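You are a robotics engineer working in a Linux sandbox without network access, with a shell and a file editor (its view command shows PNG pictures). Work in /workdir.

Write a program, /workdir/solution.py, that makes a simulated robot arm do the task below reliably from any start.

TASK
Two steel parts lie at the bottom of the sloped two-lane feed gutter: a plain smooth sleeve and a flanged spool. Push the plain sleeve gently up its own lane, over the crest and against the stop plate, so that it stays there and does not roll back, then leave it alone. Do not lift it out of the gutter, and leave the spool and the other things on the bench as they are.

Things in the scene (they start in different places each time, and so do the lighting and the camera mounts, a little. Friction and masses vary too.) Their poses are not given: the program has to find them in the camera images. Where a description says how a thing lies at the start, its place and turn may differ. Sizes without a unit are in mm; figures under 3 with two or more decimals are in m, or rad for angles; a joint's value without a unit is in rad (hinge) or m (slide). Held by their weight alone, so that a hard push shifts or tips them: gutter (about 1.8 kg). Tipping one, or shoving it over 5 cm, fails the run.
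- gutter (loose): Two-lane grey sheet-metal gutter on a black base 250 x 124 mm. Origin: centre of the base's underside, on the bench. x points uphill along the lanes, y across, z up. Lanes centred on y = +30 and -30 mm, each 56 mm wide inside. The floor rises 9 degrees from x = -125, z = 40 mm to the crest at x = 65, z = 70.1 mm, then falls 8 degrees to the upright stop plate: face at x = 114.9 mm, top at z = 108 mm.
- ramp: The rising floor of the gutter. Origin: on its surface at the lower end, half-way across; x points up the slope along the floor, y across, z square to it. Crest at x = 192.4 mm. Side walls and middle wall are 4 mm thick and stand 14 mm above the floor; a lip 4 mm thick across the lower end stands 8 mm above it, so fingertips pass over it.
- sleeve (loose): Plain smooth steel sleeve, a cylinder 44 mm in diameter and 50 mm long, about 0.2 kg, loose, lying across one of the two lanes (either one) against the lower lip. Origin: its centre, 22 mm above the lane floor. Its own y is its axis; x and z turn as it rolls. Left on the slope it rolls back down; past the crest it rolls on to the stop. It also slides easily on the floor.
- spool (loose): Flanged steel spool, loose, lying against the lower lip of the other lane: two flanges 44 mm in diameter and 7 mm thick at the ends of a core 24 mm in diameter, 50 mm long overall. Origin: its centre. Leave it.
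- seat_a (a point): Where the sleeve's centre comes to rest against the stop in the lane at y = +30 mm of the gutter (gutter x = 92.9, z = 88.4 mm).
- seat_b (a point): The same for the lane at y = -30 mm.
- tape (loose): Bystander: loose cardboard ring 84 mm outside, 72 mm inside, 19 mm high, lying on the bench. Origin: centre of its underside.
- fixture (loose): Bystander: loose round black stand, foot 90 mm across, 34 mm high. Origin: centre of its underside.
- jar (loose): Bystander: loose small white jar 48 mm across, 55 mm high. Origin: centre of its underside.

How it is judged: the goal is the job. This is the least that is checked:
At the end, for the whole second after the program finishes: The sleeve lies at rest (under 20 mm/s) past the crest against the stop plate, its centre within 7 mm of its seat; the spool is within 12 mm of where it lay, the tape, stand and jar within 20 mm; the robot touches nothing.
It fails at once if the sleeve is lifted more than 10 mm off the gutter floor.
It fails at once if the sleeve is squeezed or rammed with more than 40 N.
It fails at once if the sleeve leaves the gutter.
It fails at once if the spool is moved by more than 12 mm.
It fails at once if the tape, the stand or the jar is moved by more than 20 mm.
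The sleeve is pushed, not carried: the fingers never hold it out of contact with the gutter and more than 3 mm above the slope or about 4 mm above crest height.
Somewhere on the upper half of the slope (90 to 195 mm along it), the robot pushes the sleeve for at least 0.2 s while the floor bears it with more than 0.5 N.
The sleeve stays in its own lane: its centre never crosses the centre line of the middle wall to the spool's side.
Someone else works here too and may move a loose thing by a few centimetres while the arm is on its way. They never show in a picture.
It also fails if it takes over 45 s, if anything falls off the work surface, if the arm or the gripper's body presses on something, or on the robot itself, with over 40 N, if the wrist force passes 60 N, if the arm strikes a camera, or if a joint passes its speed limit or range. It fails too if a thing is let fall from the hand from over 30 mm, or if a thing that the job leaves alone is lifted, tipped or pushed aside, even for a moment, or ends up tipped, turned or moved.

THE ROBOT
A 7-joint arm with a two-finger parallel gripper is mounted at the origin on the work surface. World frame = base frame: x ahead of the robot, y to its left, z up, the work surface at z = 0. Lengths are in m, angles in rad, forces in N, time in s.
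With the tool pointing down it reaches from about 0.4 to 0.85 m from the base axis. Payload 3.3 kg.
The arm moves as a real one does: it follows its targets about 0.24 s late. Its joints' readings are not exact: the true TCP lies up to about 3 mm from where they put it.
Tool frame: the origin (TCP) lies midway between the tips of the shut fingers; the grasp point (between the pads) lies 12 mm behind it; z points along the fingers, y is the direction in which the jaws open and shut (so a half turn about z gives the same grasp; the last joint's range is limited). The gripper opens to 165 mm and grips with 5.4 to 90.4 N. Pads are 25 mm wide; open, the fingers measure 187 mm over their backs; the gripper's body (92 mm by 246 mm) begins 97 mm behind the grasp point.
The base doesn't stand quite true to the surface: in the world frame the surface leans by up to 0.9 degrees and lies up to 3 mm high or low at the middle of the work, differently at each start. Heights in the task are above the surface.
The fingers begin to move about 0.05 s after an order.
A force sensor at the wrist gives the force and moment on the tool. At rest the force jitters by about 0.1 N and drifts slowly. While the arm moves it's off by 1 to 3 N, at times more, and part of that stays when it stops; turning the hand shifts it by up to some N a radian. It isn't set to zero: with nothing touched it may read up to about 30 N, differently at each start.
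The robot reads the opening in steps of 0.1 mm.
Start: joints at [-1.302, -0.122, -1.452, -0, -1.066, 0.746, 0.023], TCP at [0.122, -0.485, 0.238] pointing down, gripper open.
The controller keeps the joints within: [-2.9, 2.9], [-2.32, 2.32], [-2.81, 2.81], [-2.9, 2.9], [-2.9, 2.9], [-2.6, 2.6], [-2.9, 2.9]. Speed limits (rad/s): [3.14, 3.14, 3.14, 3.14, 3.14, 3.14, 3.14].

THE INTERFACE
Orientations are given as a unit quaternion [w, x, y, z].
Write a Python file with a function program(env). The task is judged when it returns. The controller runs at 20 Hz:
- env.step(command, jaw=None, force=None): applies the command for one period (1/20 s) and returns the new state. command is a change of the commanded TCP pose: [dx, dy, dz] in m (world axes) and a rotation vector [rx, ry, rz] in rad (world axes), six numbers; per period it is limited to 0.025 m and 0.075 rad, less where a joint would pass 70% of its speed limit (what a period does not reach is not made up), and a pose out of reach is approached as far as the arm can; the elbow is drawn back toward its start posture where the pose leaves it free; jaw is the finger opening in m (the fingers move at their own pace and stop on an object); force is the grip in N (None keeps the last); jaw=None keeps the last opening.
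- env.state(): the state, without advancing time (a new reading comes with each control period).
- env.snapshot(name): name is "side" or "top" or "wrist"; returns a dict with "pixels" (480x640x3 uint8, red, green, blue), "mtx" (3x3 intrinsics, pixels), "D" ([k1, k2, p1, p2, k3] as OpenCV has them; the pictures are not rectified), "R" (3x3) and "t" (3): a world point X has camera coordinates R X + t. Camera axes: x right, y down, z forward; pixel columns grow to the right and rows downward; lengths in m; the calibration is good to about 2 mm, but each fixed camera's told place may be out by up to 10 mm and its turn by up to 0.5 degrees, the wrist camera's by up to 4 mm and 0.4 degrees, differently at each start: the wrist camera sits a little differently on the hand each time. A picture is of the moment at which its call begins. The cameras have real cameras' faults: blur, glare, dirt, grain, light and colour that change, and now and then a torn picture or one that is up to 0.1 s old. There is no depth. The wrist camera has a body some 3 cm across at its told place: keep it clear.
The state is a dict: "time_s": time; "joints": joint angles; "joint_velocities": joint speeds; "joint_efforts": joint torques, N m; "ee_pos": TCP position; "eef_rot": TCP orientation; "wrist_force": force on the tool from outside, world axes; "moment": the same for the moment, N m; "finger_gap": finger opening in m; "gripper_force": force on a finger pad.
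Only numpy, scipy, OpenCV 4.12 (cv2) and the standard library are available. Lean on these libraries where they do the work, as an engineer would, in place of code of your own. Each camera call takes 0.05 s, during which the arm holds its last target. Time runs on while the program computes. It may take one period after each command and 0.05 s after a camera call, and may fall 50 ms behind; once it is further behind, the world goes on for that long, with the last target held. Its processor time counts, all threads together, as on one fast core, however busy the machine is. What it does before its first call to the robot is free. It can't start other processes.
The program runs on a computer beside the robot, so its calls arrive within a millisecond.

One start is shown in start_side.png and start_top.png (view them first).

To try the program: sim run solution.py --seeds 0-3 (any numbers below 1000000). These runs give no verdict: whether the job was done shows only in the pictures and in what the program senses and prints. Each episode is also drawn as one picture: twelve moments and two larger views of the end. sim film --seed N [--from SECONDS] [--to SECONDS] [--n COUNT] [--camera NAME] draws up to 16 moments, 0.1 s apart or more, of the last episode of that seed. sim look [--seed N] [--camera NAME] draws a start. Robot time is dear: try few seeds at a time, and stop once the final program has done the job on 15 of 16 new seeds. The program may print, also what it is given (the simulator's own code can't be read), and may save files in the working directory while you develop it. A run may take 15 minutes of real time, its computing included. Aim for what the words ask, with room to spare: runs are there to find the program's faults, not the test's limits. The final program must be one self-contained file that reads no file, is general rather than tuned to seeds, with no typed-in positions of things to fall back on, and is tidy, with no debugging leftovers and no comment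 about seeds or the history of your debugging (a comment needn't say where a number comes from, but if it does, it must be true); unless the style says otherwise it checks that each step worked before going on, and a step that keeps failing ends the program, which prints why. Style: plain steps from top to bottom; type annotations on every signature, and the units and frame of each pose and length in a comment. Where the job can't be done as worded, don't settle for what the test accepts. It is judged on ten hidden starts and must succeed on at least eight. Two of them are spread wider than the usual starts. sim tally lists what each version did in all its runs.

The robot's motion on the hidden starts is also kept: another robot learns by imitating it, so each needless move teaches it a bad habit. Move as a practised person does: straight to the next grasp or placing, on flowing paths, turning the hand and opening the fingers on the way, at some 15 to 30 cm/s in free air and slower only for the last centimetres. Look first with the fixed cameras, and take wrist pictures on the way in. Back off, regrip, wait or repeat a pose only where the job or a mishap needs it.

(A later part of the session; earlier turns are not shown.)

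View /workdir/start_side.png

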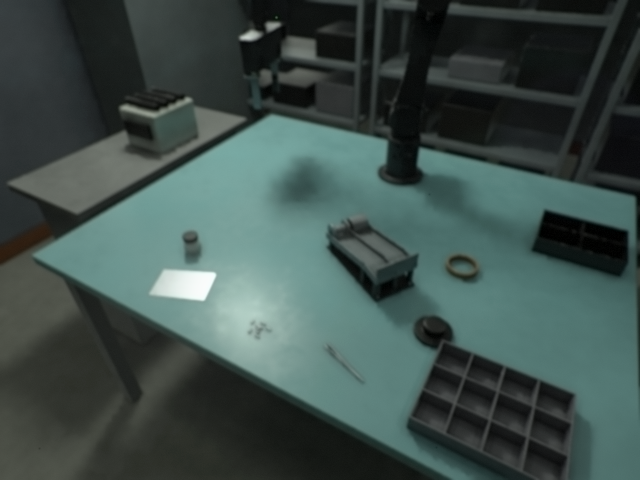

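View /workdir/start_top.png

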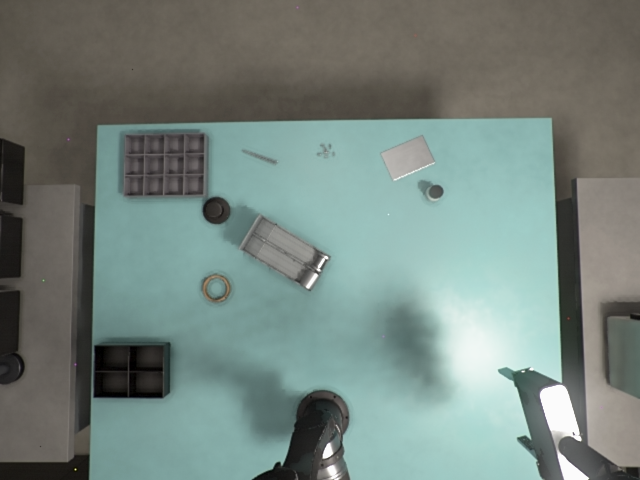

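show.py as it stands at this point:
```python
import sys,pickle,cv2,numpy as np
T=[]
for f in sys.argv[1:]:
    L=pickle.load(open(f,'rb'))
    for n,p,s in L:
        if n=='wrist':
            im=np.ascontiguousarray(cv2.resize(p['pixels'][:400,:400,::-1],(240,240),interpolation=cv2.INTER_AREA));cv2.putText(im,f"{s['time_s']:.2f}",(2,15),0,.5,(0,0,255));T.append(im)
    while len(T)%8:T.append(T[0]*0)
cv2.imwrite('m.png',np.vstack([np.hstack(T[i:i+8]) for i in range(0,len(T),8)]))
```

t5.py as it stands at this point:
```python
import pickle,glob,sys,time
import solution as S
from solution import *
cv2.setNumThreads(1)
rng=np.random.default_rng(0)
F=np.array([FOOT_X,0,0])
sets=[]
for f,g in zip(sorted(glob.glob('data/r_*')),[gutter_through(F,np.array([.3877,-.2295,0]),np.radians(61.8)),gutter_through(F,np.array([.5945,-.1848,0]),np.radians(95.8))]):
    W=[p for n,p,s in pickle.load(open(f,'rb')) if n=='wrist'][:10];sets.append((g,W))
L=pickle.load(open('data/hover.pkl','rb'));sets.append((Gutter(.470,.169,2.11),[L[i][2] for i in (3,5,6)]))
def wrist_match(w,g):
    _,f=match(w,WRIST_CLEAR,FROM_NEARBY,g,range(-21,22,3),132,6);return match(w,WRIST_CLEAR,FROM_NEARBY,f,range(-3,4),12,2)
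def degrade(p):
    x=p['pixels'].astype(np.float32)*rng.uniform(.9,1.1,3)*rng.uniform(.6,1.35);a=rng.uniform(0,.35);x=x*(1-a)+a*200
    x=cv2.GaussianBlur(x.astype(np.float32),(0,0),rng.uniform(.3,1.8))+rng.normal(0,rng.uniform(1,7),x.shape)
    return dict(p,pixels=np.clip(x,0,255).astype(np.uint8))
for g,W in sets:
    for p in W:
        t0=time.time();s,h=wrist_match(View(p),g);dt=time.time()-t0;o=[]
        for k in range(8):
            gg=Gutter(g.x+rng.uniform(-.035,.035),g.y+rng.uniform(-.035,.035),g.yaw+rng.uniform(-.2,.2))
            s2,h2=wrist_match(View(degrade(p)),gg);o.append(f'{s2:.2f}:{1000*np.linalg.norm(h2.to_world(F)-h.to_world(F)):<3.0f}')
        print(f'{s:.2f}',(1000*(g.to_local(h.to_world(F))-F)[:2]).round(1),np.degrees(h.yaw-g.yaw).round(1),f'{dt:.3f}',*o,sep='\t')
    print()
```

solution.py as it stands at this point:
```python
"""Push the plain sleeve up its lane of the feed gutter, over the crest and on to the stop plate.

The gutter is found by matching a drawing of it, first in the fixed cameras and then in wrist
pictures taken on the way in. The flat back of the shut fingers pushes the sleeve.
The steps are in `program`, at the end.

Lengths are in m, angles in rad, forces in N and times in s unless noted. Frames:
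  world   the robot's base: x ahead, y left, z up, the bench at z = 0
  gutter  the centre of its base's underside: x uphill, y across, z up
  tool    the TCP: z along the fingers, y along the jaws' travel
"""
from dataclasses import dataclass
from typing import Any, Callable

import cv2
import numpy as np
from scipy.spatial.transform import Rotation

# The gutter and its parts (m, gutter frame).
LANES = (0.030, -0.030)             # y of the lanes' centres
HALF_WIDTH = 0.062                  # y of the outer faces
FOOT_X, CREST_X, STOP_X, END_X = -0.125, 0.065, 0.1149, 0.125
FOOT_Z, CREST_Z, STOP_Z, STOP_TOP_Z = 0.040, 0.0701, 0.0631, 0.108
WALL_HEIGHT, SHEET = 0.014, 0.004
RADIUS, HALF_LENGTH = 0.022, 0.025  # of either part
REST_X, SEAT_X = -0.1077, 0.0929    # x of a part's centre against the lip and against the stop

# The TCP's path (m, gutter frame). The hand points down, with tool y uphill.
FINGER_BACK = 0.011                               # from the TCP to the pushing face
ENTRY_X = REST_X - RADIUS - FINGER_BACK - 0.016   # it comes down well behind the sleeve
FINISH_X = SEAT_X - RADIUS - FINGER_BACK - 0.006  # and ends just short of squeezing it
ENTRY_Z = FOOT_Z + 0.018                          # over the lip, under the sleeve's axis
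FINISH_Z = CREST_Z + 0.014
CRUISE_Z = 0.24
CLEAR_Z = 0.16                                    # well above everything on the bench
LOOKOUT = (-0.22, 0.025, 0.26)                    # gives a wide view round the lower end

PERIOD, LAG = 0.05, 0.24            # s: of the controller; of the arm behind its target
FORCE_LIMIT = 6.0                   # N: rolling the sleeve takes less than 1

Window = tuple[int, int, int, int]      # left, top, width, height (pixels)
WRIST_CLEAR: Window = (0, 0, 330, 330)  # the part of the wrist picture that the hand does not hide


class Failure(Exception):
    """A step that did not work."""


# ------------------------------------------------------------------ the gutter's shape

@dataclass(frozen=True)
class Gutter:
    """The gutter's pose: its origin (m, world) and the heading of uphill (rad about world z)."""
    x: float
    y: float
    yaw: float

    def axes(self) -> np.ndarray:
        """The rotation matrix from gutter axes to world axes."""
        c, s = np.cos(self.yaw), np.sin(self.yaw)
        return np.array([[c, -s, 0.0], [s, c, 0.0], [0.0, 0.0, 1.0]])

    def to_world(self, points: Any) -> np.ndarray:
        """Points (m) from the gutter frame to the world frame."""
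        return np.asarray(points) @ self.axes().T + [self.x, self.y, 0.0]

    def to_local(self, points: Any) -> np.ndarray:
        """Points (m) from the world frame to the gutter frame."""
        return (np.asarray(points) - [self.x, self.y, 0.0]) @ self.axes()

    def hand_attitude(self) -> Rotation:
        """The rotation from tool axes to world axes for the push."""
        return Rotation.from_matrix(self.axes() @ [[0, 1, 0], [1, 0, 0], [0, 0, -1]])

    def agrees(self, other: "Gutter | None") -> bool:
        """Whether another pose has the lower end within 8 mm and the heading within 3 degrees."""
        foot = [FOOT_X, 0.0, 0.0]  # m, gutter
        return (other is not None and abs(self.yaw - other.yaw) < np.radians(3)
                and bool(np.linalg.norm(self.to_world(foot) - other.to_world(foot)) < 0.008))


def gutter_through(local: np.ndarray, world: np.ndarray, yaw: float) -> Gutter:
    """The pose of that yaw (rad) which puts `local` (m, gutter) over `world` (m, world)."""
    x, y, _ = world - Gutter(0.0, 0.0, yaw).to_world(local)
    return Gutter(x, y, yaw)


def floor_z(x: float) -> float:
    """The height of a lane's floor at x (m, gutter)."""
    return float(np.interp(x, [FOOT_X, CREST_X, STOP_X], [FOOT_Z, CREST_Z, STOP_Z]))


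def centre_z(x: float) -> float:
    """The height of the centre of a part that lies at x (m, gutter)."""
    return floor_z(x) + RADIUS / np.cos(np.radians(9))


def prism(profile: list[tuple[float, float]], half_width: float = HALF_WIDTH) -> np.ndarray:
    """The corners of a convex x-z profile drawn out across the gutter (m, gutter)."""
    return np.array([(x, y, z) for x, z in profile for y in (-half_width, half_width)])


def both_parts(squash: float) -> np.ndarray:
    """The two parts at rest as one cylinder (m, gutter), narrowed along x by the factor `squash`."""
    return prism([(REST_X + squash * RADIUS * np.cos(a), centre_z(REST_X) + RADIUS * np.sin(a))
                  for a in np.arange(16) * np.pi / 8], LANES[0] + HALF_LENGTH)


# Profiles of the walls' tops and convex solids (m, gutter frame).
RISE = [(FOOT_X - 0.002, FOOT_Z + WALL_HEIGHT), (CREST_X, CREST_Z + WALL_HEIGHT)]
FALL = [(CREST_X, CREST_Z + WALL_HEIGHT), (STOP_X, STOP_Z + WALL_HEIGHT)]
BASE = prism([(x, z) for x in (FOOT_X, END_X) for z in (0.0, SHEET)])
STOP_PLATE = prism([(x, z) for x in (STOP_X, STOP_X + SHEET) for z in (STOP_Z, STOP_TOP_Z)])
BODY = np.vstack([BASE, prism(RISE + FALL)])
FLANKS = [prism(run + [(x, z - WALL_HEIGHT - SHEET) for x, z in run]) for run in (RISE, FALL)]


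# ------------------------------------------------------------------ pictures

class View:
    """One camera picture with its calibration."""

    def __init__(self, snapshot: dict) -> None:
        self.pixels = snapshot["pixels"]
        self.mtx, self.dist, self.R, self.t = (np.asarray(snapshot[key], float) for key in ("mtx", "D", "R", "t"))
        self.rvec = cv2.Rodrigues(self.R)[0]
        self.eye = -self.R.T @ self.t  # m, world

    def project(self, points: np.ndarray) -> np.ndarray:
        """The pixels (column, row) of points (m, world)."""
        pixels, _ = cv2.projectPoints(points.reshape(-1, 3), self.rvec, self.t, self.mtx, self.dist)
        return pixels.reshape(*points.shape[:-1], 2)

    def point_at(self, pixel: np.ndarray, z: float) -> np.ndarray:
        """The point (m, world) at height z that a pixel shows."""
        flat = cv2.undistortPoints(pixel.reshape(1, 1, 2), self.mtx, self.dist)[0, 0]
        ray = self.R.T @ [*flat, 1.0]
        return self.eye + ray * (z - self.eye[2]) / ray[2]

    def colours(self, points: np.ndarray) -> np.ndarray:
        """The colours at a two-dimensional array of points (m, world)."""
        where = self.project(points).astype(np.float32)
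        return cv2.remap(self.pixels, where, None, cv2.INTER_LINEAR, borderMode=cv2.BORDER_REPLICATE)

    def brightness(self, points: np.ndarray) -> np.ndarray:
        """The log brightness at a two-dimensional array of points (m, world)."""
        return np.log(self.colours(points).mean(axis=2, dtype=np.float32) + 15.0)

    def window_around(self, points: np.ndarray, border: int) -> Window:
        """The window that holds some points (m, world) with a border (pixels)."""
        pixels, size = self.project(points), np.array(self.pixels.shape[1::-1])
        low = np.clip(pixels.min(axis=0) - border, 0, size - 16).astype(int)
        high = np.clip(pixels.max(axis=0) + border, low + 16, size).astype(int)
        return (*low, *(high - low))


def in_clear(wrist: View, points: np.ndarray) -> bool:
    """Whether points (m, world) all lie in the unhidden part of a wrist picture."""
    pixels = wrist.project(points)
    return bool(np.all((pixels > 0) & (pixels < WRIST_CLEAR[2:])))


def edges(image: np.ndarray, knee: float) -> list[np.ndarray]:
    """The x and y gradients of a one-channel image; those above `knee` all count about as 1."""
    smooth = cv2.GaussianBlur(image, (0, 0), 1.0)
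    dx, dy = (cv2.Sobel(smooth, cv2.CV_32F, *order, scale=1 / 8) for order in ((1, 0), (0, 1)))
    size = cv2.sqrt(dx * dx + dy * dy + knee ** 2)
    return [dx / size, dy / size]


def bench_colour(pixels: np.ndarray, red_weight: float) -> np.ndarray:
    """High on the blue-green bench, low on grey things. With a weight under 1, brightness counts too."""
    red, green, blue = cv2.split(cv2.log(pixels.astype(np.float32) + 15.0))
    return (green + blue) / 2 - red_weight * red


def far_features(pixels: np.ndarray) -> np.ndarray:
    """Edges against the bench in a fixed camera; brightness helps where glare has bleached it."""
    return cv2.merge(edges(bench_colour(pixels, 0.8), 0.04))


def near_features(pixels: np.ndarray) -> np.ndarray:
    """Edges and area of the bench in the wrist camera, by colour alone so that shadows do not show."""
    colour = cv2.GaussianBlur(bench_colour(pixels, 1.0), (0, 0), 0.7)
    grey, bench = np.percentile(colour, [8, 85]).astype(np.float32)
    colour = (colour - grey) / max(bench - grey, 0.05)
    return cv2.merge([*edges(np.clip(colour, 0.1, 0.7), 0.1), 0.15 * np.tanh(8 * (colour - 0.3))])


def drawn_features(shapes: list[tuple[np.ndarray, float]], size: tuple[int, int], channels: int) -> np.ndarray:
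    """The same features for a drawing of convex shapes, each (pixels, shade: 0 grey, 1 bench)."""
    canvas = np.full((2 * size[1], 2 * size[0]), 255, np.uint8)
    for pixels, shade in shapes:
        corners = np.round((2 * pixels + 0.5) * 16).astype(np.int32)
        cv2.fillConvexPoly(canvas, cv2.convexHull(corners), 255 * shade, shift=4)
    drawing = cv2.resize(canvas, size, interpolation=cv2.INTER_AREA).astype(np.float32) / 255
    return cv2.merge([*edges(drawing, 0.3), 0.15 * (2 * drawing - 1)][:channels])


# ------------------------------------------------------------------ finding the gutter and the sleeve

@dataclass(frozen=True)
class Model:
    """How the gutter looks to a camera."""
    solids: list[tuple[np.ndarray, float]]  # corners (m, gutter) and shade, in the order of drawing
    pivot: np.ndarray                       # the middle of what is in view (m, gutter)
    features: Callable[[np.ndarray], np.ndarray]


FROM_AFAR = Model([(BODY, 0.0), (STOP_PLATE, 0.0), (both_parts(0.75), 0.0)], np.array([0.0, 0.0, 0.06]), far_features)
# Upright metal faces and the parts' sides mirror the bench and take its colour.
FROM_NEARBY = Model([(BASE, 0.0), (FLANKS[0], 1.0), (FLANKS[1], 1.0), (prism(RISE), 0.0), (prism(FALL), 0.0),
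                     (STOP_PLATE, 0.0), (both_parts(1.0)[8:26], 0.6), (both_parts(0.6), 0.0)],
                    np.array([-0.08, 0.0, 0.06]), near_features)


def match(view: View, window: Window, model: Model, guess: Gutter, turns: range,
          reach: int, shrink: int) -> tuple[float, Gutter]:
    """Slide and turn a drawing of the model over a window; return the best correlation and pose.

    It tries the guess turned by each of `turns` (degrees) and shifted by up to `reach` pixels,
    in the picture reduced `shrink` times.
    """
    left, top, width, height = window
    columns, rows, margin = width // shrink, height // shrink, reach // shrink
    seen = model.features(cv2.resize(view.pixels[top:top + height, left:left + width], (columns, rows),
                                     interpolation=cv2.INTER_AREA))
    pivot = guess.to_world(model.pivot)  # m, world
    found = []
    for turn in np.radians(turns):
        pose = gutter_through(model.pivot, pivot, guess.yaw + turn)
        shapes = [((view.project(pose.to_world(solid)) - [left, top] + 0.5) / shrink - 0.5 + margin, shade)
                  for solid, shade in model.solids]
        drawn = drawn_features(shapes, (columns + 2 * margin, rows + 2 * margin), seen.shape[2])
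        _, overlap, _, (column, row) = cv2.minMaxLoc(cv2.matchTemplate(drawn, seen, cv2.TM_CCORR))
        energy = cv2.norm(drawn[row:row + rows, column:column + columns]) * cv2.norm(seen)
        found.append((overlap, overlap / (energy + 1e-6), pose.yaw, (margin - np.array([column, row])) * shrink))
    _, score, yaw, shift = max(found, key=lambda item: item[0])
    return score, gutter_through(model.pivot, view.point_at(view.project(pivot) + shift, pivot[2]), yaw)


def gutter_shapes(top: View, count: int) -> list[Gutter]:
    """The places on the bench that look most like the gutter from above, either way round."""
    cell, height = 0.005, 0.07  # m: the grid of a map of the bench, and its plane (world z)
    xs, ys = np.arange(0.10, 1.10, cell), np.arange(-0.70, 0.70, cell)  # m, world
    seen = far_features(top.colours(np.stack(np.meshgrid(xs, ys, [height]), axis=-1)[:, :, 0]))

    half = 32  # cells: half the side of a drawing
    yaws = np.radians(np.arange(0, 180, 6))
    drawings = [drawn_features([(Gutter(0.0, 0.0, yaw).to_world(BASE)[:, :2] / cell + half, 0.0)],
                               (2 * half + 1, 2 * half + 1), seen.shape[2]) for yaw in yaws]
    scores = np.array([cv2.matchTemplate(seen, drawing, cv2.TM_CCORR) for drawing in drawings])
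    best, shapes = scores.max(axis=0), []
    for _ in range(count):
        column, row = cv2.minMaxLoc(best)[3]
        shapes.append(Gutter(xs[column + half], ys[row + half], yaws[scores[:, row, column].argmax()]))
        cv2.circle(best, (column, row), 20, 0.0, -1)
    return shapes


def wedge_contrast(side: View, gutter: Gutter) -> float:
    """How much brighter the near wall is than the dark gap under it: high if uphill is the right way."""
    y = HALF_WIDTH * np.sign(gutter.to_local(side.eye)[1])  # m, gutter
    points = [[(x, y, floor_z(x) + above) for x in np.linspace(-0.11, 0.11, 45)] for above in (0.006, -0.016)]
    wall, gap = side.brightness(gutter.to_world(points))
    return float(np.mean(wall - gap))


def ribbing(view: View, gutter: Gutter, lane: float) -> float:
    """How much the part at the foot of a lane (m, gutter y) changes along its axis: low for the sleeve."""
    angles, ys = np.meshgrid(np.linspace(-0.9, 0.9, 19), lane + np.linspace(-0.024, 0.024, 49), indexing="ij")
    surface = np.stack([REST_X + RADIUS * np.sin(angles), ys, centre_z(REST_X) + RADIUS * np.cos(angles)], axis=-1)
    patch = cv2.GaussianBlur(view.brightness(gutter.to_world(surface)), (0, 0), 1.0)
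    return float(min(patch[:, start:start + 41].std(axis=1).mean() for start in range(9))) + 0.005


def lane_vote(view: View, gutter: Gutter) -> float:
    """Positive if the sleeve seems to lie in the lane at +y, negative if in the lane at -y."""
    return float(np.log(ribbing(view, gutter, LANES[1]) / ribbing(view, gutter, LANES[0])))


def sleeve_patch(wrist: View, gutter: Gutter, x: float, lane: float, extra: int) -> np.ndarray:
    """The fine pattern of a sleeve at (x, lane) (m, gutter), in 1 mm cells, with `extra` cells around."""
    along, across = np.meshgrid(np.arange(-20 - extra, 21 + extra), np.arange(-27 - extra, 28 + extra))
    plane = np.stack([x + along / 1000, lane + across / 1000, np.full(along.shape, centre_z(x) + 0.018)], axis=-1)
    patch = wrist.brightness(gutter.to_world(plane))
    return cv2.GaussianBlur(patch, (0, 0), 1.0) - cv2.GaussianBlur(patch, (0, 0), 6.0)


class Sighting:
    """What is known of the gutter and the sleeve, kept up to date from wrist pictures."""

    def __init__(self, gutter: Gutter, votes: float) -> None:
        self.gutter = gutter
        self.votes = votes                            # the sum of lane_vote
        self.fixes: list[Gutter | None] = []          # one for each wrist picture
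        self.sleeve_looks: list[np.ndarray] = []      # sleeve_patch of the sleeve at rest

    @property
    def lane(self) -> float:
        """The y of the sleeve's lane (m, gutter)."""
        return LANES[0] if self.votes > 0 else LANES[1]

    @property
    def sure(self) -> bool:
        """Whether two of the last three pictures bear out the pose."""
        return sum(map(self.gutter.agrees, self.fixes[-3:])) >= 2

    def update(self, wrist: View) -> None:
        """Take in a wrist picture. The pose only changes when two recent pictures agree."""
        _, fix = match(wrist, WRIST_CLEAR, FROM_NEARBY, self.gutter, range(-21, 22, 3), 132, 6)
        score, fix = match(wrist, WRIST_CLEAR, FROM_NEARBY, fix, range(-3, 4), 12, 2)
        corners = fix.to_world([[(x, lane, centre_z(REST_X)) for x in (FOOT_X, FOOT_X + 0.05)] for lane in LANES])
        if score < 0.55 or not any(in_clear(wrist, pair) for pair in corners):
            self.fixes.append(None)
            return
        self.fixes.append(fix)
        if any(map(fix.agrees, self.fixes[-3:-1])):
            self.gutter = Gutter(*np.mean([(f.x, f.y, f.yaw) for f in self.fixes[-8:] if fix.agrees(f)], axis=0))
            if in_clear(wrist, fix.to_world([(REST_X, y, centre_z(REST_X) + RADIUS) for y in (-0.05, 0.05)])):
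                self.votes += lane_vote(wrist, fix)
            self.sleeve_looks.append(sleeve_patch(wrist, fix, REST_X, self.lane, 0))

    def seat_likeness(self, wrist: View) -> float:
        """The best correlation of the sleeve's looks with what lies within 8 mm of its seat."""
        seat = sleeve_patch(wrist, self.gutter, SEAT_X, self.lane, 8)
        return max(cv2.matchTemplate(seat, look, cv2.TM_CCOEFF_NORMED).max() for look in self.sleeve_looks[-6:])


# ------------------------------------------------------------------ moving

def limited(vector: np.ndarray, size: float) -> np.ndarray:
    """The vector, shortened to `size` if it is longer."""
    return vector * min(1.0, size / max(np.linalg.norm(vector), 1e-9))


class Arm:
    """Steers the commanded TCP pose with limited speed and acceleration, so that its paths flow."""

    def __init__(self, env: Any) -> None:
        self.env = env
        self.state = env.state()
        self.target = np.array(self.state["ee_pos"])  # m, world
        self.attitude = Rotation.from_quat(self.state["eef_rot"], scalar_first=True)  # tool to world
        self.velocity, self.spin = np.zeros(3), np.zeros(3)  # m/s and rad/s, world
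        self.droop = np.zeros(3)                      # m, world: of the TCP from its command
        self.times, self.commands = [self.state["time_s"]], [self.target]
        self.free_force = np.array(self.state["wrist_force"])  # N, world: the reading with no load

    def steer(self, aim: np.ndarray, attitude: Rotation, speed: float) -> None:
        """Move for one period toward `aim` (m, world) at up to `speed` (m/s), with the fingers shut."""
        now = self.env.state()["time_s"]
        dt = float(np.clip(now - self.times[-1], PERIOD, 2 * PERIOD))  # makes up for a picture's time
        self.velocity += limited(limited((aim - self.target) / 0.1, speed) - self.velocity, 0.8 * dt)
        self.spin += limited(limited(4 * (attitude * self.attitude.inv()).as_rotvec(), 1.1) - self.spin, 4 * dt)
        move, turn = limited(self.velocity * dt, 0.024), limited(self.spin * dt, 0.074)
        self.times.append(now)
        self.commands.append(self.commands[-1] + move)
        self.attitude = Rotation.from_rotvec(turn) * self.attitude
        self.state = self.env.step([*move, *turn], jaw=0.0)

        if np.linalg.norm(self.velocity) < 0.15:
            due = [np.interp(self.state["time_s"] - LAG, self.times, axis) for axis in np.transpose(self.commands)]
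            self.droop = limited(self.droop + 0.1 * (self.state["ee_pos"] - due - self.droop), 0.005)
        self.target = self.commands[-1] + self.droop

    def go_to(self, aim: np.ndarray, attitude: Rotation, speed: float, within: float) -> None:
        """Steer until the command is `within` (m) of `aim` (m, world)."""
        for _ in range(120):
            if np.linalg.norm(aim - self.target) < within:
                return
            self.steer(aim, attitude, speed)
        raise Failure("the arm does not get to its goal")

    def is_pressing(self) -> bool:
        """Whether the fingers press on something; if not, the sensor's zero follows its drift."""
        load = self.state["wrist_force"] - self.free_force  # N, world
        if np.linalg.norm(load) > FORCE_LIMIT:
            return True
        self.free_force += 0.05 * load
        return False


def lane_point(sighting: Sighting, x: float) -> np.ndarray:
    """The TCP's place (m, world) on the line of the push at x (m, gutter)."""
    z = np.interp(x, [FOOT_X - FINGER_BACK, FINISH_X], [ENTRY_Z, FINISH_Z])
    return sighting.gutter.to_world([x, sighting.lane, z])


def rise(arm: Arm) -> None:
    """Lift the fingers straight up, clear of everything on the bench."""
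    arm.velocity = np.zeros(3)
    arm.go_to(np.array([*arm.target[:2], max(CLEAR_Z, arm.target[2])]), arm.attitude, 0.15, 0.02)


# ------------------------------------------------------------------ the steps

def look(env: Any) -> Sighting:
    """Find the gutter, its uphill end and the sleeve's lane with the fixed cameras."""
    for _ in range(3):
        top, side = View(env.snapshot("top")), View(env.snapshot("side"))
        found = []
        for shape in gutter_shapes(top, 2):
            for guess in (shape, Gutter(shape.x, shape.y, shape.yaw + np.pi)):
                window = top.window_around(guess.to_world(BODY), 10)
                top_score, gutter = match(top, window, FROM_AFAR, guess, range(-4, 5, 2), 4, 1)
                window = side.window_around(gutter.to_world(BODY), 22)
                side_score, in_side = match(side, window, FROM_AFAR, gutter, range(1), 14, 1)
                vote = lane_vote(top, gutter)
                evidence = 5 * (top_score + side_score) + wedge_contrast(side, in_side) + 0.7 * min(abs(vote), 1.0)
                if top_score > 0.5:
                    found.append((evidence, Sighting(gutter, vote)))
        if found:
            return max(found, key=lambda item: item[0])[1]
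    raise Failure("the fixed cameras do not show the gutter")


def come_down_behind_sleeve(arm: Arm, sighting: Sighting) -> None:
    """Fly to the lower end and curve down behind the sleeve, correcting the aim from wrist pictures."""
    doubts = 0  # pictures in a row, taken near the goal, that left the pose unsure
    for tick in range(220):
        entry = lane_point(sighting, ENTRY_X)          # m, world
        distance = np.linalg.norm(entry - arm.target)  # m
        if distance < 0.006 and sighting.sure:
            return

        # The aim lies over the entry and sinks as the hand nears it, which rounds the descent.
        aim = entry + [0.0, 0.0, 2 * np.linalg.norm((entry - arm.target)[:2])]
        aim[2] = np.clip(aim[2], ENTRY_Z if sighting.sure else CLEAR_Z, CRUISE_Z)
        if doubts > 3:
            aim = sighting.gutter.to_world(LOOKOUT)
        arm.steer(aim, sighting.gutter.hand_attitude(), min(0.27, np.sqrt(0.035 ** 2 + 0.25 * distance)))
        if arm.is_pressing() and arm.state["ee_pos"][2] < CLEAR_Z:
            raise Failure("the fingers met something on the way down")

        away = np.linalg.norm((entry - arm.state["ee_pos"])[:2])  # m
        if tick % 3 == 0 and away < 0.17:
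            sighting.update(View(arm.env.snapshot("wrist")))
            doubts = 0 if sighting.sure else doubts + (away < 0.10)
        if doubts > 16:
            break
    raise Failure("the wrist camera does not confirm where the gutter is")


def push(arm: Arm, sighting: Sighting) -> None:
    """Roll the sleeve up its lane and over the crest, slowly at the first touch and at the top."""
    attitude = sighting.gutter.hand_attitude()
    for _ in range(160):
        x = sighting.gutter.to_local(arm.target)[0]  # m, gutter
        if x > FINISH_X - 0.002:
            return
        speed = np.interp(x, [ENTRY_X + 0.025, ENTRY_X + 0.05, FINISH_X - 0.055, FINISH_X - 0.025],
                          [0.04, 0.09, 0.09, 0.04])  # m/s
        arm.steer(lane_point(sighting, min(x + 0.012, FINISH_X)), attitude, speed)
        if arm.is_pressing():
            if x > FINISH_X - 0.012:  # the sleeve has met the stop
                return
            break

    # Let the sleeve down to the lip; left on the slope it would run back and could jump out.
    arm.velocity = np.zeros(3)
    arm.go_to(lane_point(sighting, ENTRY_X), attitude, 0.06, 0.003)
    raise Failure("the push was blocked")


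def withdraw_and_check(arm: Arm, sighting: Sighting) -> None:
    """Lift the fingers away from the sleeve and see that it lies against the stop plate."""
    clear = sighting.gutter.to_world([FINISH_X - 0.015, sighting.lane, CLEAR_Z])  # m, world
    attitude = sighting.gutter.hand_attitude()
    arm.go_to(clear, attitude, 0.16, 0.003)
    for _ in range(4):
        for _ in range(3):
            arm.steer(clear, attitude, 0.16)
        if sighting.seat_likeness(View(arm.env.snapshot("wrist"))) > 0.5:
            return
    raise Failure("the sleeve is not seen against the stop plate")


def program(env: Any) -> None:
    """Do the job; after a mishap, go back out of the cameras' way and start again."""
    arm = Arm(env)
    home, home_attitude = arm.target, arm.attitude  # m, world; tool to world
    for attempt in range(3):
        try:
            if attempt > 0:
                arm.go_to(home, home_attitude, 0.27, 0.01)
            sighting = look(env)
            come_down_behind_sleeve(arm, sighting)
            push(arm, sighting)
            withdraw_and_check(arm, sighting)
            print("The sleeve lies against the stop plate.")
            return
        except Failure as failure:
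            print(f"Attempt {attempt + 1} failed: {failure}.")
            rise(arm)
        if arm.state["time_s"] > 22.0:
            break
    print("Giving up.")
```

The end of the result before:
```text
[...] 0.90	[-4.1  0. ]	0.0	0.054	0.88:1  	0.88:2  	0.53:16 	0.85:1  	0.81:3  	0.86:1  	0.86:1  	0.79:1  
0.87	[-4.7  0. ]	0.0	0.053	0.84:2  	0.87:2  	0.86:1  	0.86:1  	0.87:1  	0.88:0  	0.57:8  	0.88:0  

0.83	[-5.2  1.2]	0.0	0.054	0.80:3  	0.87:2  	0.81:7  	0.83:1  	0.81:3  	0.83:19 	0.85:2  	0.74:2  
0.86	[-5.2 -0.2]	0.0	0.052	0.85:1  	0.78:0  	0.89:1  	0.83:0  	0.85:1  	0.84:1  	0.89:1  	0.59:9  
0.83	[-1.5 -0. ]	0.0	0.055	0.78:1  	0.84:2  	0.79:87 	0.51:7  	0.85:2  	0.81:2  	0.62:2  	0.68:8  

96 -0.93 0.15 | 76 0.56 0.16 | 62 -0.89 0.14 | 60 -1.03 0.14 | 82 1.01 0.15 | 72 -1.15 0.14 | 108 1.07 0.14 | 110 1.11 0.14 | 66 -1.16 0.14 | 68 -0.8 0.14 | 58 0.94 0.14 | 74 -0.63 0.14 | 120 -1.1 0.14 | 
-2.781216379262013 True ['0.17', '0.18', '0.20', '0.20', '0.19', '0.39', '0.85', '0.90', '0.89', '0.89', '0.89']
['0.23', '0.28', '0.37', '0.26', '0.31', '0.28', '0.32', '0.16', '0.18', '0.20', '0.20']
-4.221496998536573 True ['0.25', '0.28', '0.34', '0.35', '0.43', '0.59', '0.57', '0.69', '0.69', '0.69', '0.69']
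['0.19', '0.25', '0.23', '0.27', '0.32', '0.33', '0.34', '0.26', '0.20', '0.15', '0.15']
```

```bash
cd /workdir; python - <<'E'
s=open('solution.py').read()
s=s.replace("range(-3, 4), 12, 2)","range(-3, 4), 30, 2)")
s=s.replace("""        return max(cv2.matchTemplate(seat, look, cv2.TM_CCOEFF_NORMED).max() for look in self.sleeve_looks[-6:])""","""        return max((cv2.matchTemplate(seat, pattern, cv2.TM_CCOEFF_NORMED).max()
                    for pattern in self.sleeve_looks[-6:]), default=0.0)""")
s=s.replace("""for run in (RISE, FALL)]
""","""for run in (RISE, FALL)]
PARTS_REAR = np.array([corner for corner in both_parts(1.0) if corner[0] < REST_X + 0.001])
""").replace("(both_parts(1.0)[8:26], 0.6)","(PARTS_REAR, 0.6)")
open('solution.py','w').write(s)
E
sed -i 's/range(-3,4),12,2/range(-3,4),30,2/' t5.py
cat > rec.py <<'E'


_program = program
_upd, _like, _look = Sighting.update, Sighting.seat_likeness, look
_G = []
def _u(s, w):
    _upd(s, w); f = s.fixes[-1]
    o = None if f is None else (*(1000*(_G[-1].to_local(f.to_world([FOOT_X,0,0]))-[FOOT_X,0,0])[:2]).round().astype(int).tolist(), round(np.degrees(f.yaw-_G[-1].yaw)))
    _T.append(f"{o}{'' if s.sure else '?'}".replace(' ',''))
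def _l(s, w):
    r = _like(s, w); print(' '.join(_T)); _T.clear(); print(f'votes {s.votes:.1f} likeness {r:.2f}'); _G.append(s.gutter); return r
def look(e):
    s = _look(e); _G.append(s.gutter); print(f'top {s.gutter.x:.3f} {s.gutter.y:.3f} {np.degrees(s.gutter.yaw):.0f} vote {s.votes:.2f}'); return s
_T = []
Sighting.update, Sighting.seat_likeness = _u, _l
def program(env):
    import pickle, time, traceback
    log = []
    class E:
        def state(s): return env.state()
        def step(s, c, jaw=None, force=None):
            r = env.step(c, jaw=jaw, force=force); log.append(('step', np.array(c), r)); return r
        def snapshot(s, n):
            st = env.state(); r = env.snapshot(n); log.append((n, r, st)); return r
    try: _program(E())
    except Exception: print(traceback.format_exc())
    finally:
        name = f'data/s_{time.time_ns()}.pkl'
        print(name, *_T)
        log.append(('G', [(g.x,g.y,g.yaw) for g in _G], None))
        pickle.dump(log, open(name, 'wb'))
E
cat solution.py rec.py > dev.py; sim run dev.py --seeds 4-9; python show.py data/s_*
```

View /workdir/m.png

```text
seed 4: ran (8.68 s, 0.13 s of it while the program computed)
  peaks (forces smoothed over 0.04 s; joint_speed as a share of its limit): {'wrist_N': 1.92, 'joint_speed': 0.19}
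  printed:
    top 0.535 -0.062 60 vote -1.03
    None? (3,-11,2)? (3,-10,1) (2,-8,0) (-2,-8,2) (-2,-6,2) (-1,-10,2) (-1,-9,1) (-2,-11,1)
    votes -4.5 likeness 0.69
    The sleeve lies against the stop plate.
    data/s_1799214694084250836.pkl
seed 5: ran (9.02 s, 0.12 s of it while the program computed)
  peaks (forces smoothed over 0.04 s; joint_speed as a share of its limit): {'wrist_N': 2.22, 'joint_speed': 0.18}
  printed:
    top 0.658 -0.080 76 vote 0.56
    (2,-6,0)? (1,-4,-1) (2,-5,1) (4,-3,-1) (3,-3,-1) (4,-1,-2) (4,-2,-2) (3,-2,-1) (3,-2,-1)
    votes 3.7 likeness 0.74
    The sleeve lies against the stop plate.
    data/s_1799214694731855119.pkl
seed 6: ran (8.57 s, 0.12 s of it while the program computed)
  peaks (forces smoothed over 0.04 s; joint_speed as a share of its limit): {'wrist_N': 2.46, 'joint_speed': 0.19}
  printed:
    top 0.470 -0.037 82 vote 1.01
    (8,2,0)? (6,2,0) (7,2,0) (6,2,0) (6,2,0) (6,2,0) (7,2,-1) (7,2,-1)
    votes 4.8 likeness 0.64
    The sleeve lies against the stop plate.
    data/s_1799214694279101575.pkl
seed 7: ran (9.22 s, 0.12 s of it while the program computed)
  peaks (forces smoothed over 0.04 s; joint_speed as a share of its limit): {'wrist_N': 2.41, 'joint_speed': 0.19}
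  printed:
    top 0.590 0.048 72 vote -1.15
    (7,3,0)? (7,3,-1) (7,4,-1) (5,3,-1) (3,3,-1) (3,2,-1) (2,2,-1) (2,2,-1)
    votes -4.4 likeness 0.72
    The sleeve lies against the stop plate.
    data/s_1799214694260166052.pkl
seed 8: ran (9.21 s, 0.11 s of it while the program computed)
  peaks (forces smoothed over 0.04 s; joint_speed as a share of its limit): {'wrist_N': 1.71, 'joint_speed': 0.19}
  printed:
    top 0.575 0.043 110 vote 1.11
    None? (4,-1,0)? (2,1,-1) (8,1,0) (9,1,0) (9,1,0) (9,1,0) (9,2,0)
    votes 5.1 likeness 0.70
    The sleeve lies against the stop plate.
    data/s_1799214707273393929.pkl
seed 9: ran (9.15 s, 0.1 s of it while the program computed)
  peaks (forces smoothed over 0.04 s; joint_speed as a share of its limit): {'wrist_N': 2.33, 'joint_speed': 0.19}
  printed:
    top 0.610 -0.030 108 vote 1.07
    (-1,6,1)? (-1,6,1) (-5,7,1) (3,8,1) (4,9,1) (3,9,1) (4,9,1) (4,8,1)
    votes 8.3 likeness 0.85
    The sleeve lies against the stop plate.
    data/s_1799214707260707430.pkl
seed 4 drawn, picture: /workdir/pics/film_22_4.png
seed 5 drawn, picture: /workdir/pics/film_22_5.png
seed 6 drawn, picture: /workdir/pics/film_22_6.png
seed 7 drawn, picture: /workdir/pics/film_22_7.png
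seed 8 drawn, picture: /workdir/pics/film_22_8.png
seed 9 drawn, picture: /workdir/pics/film_22_9.png
6 run
```

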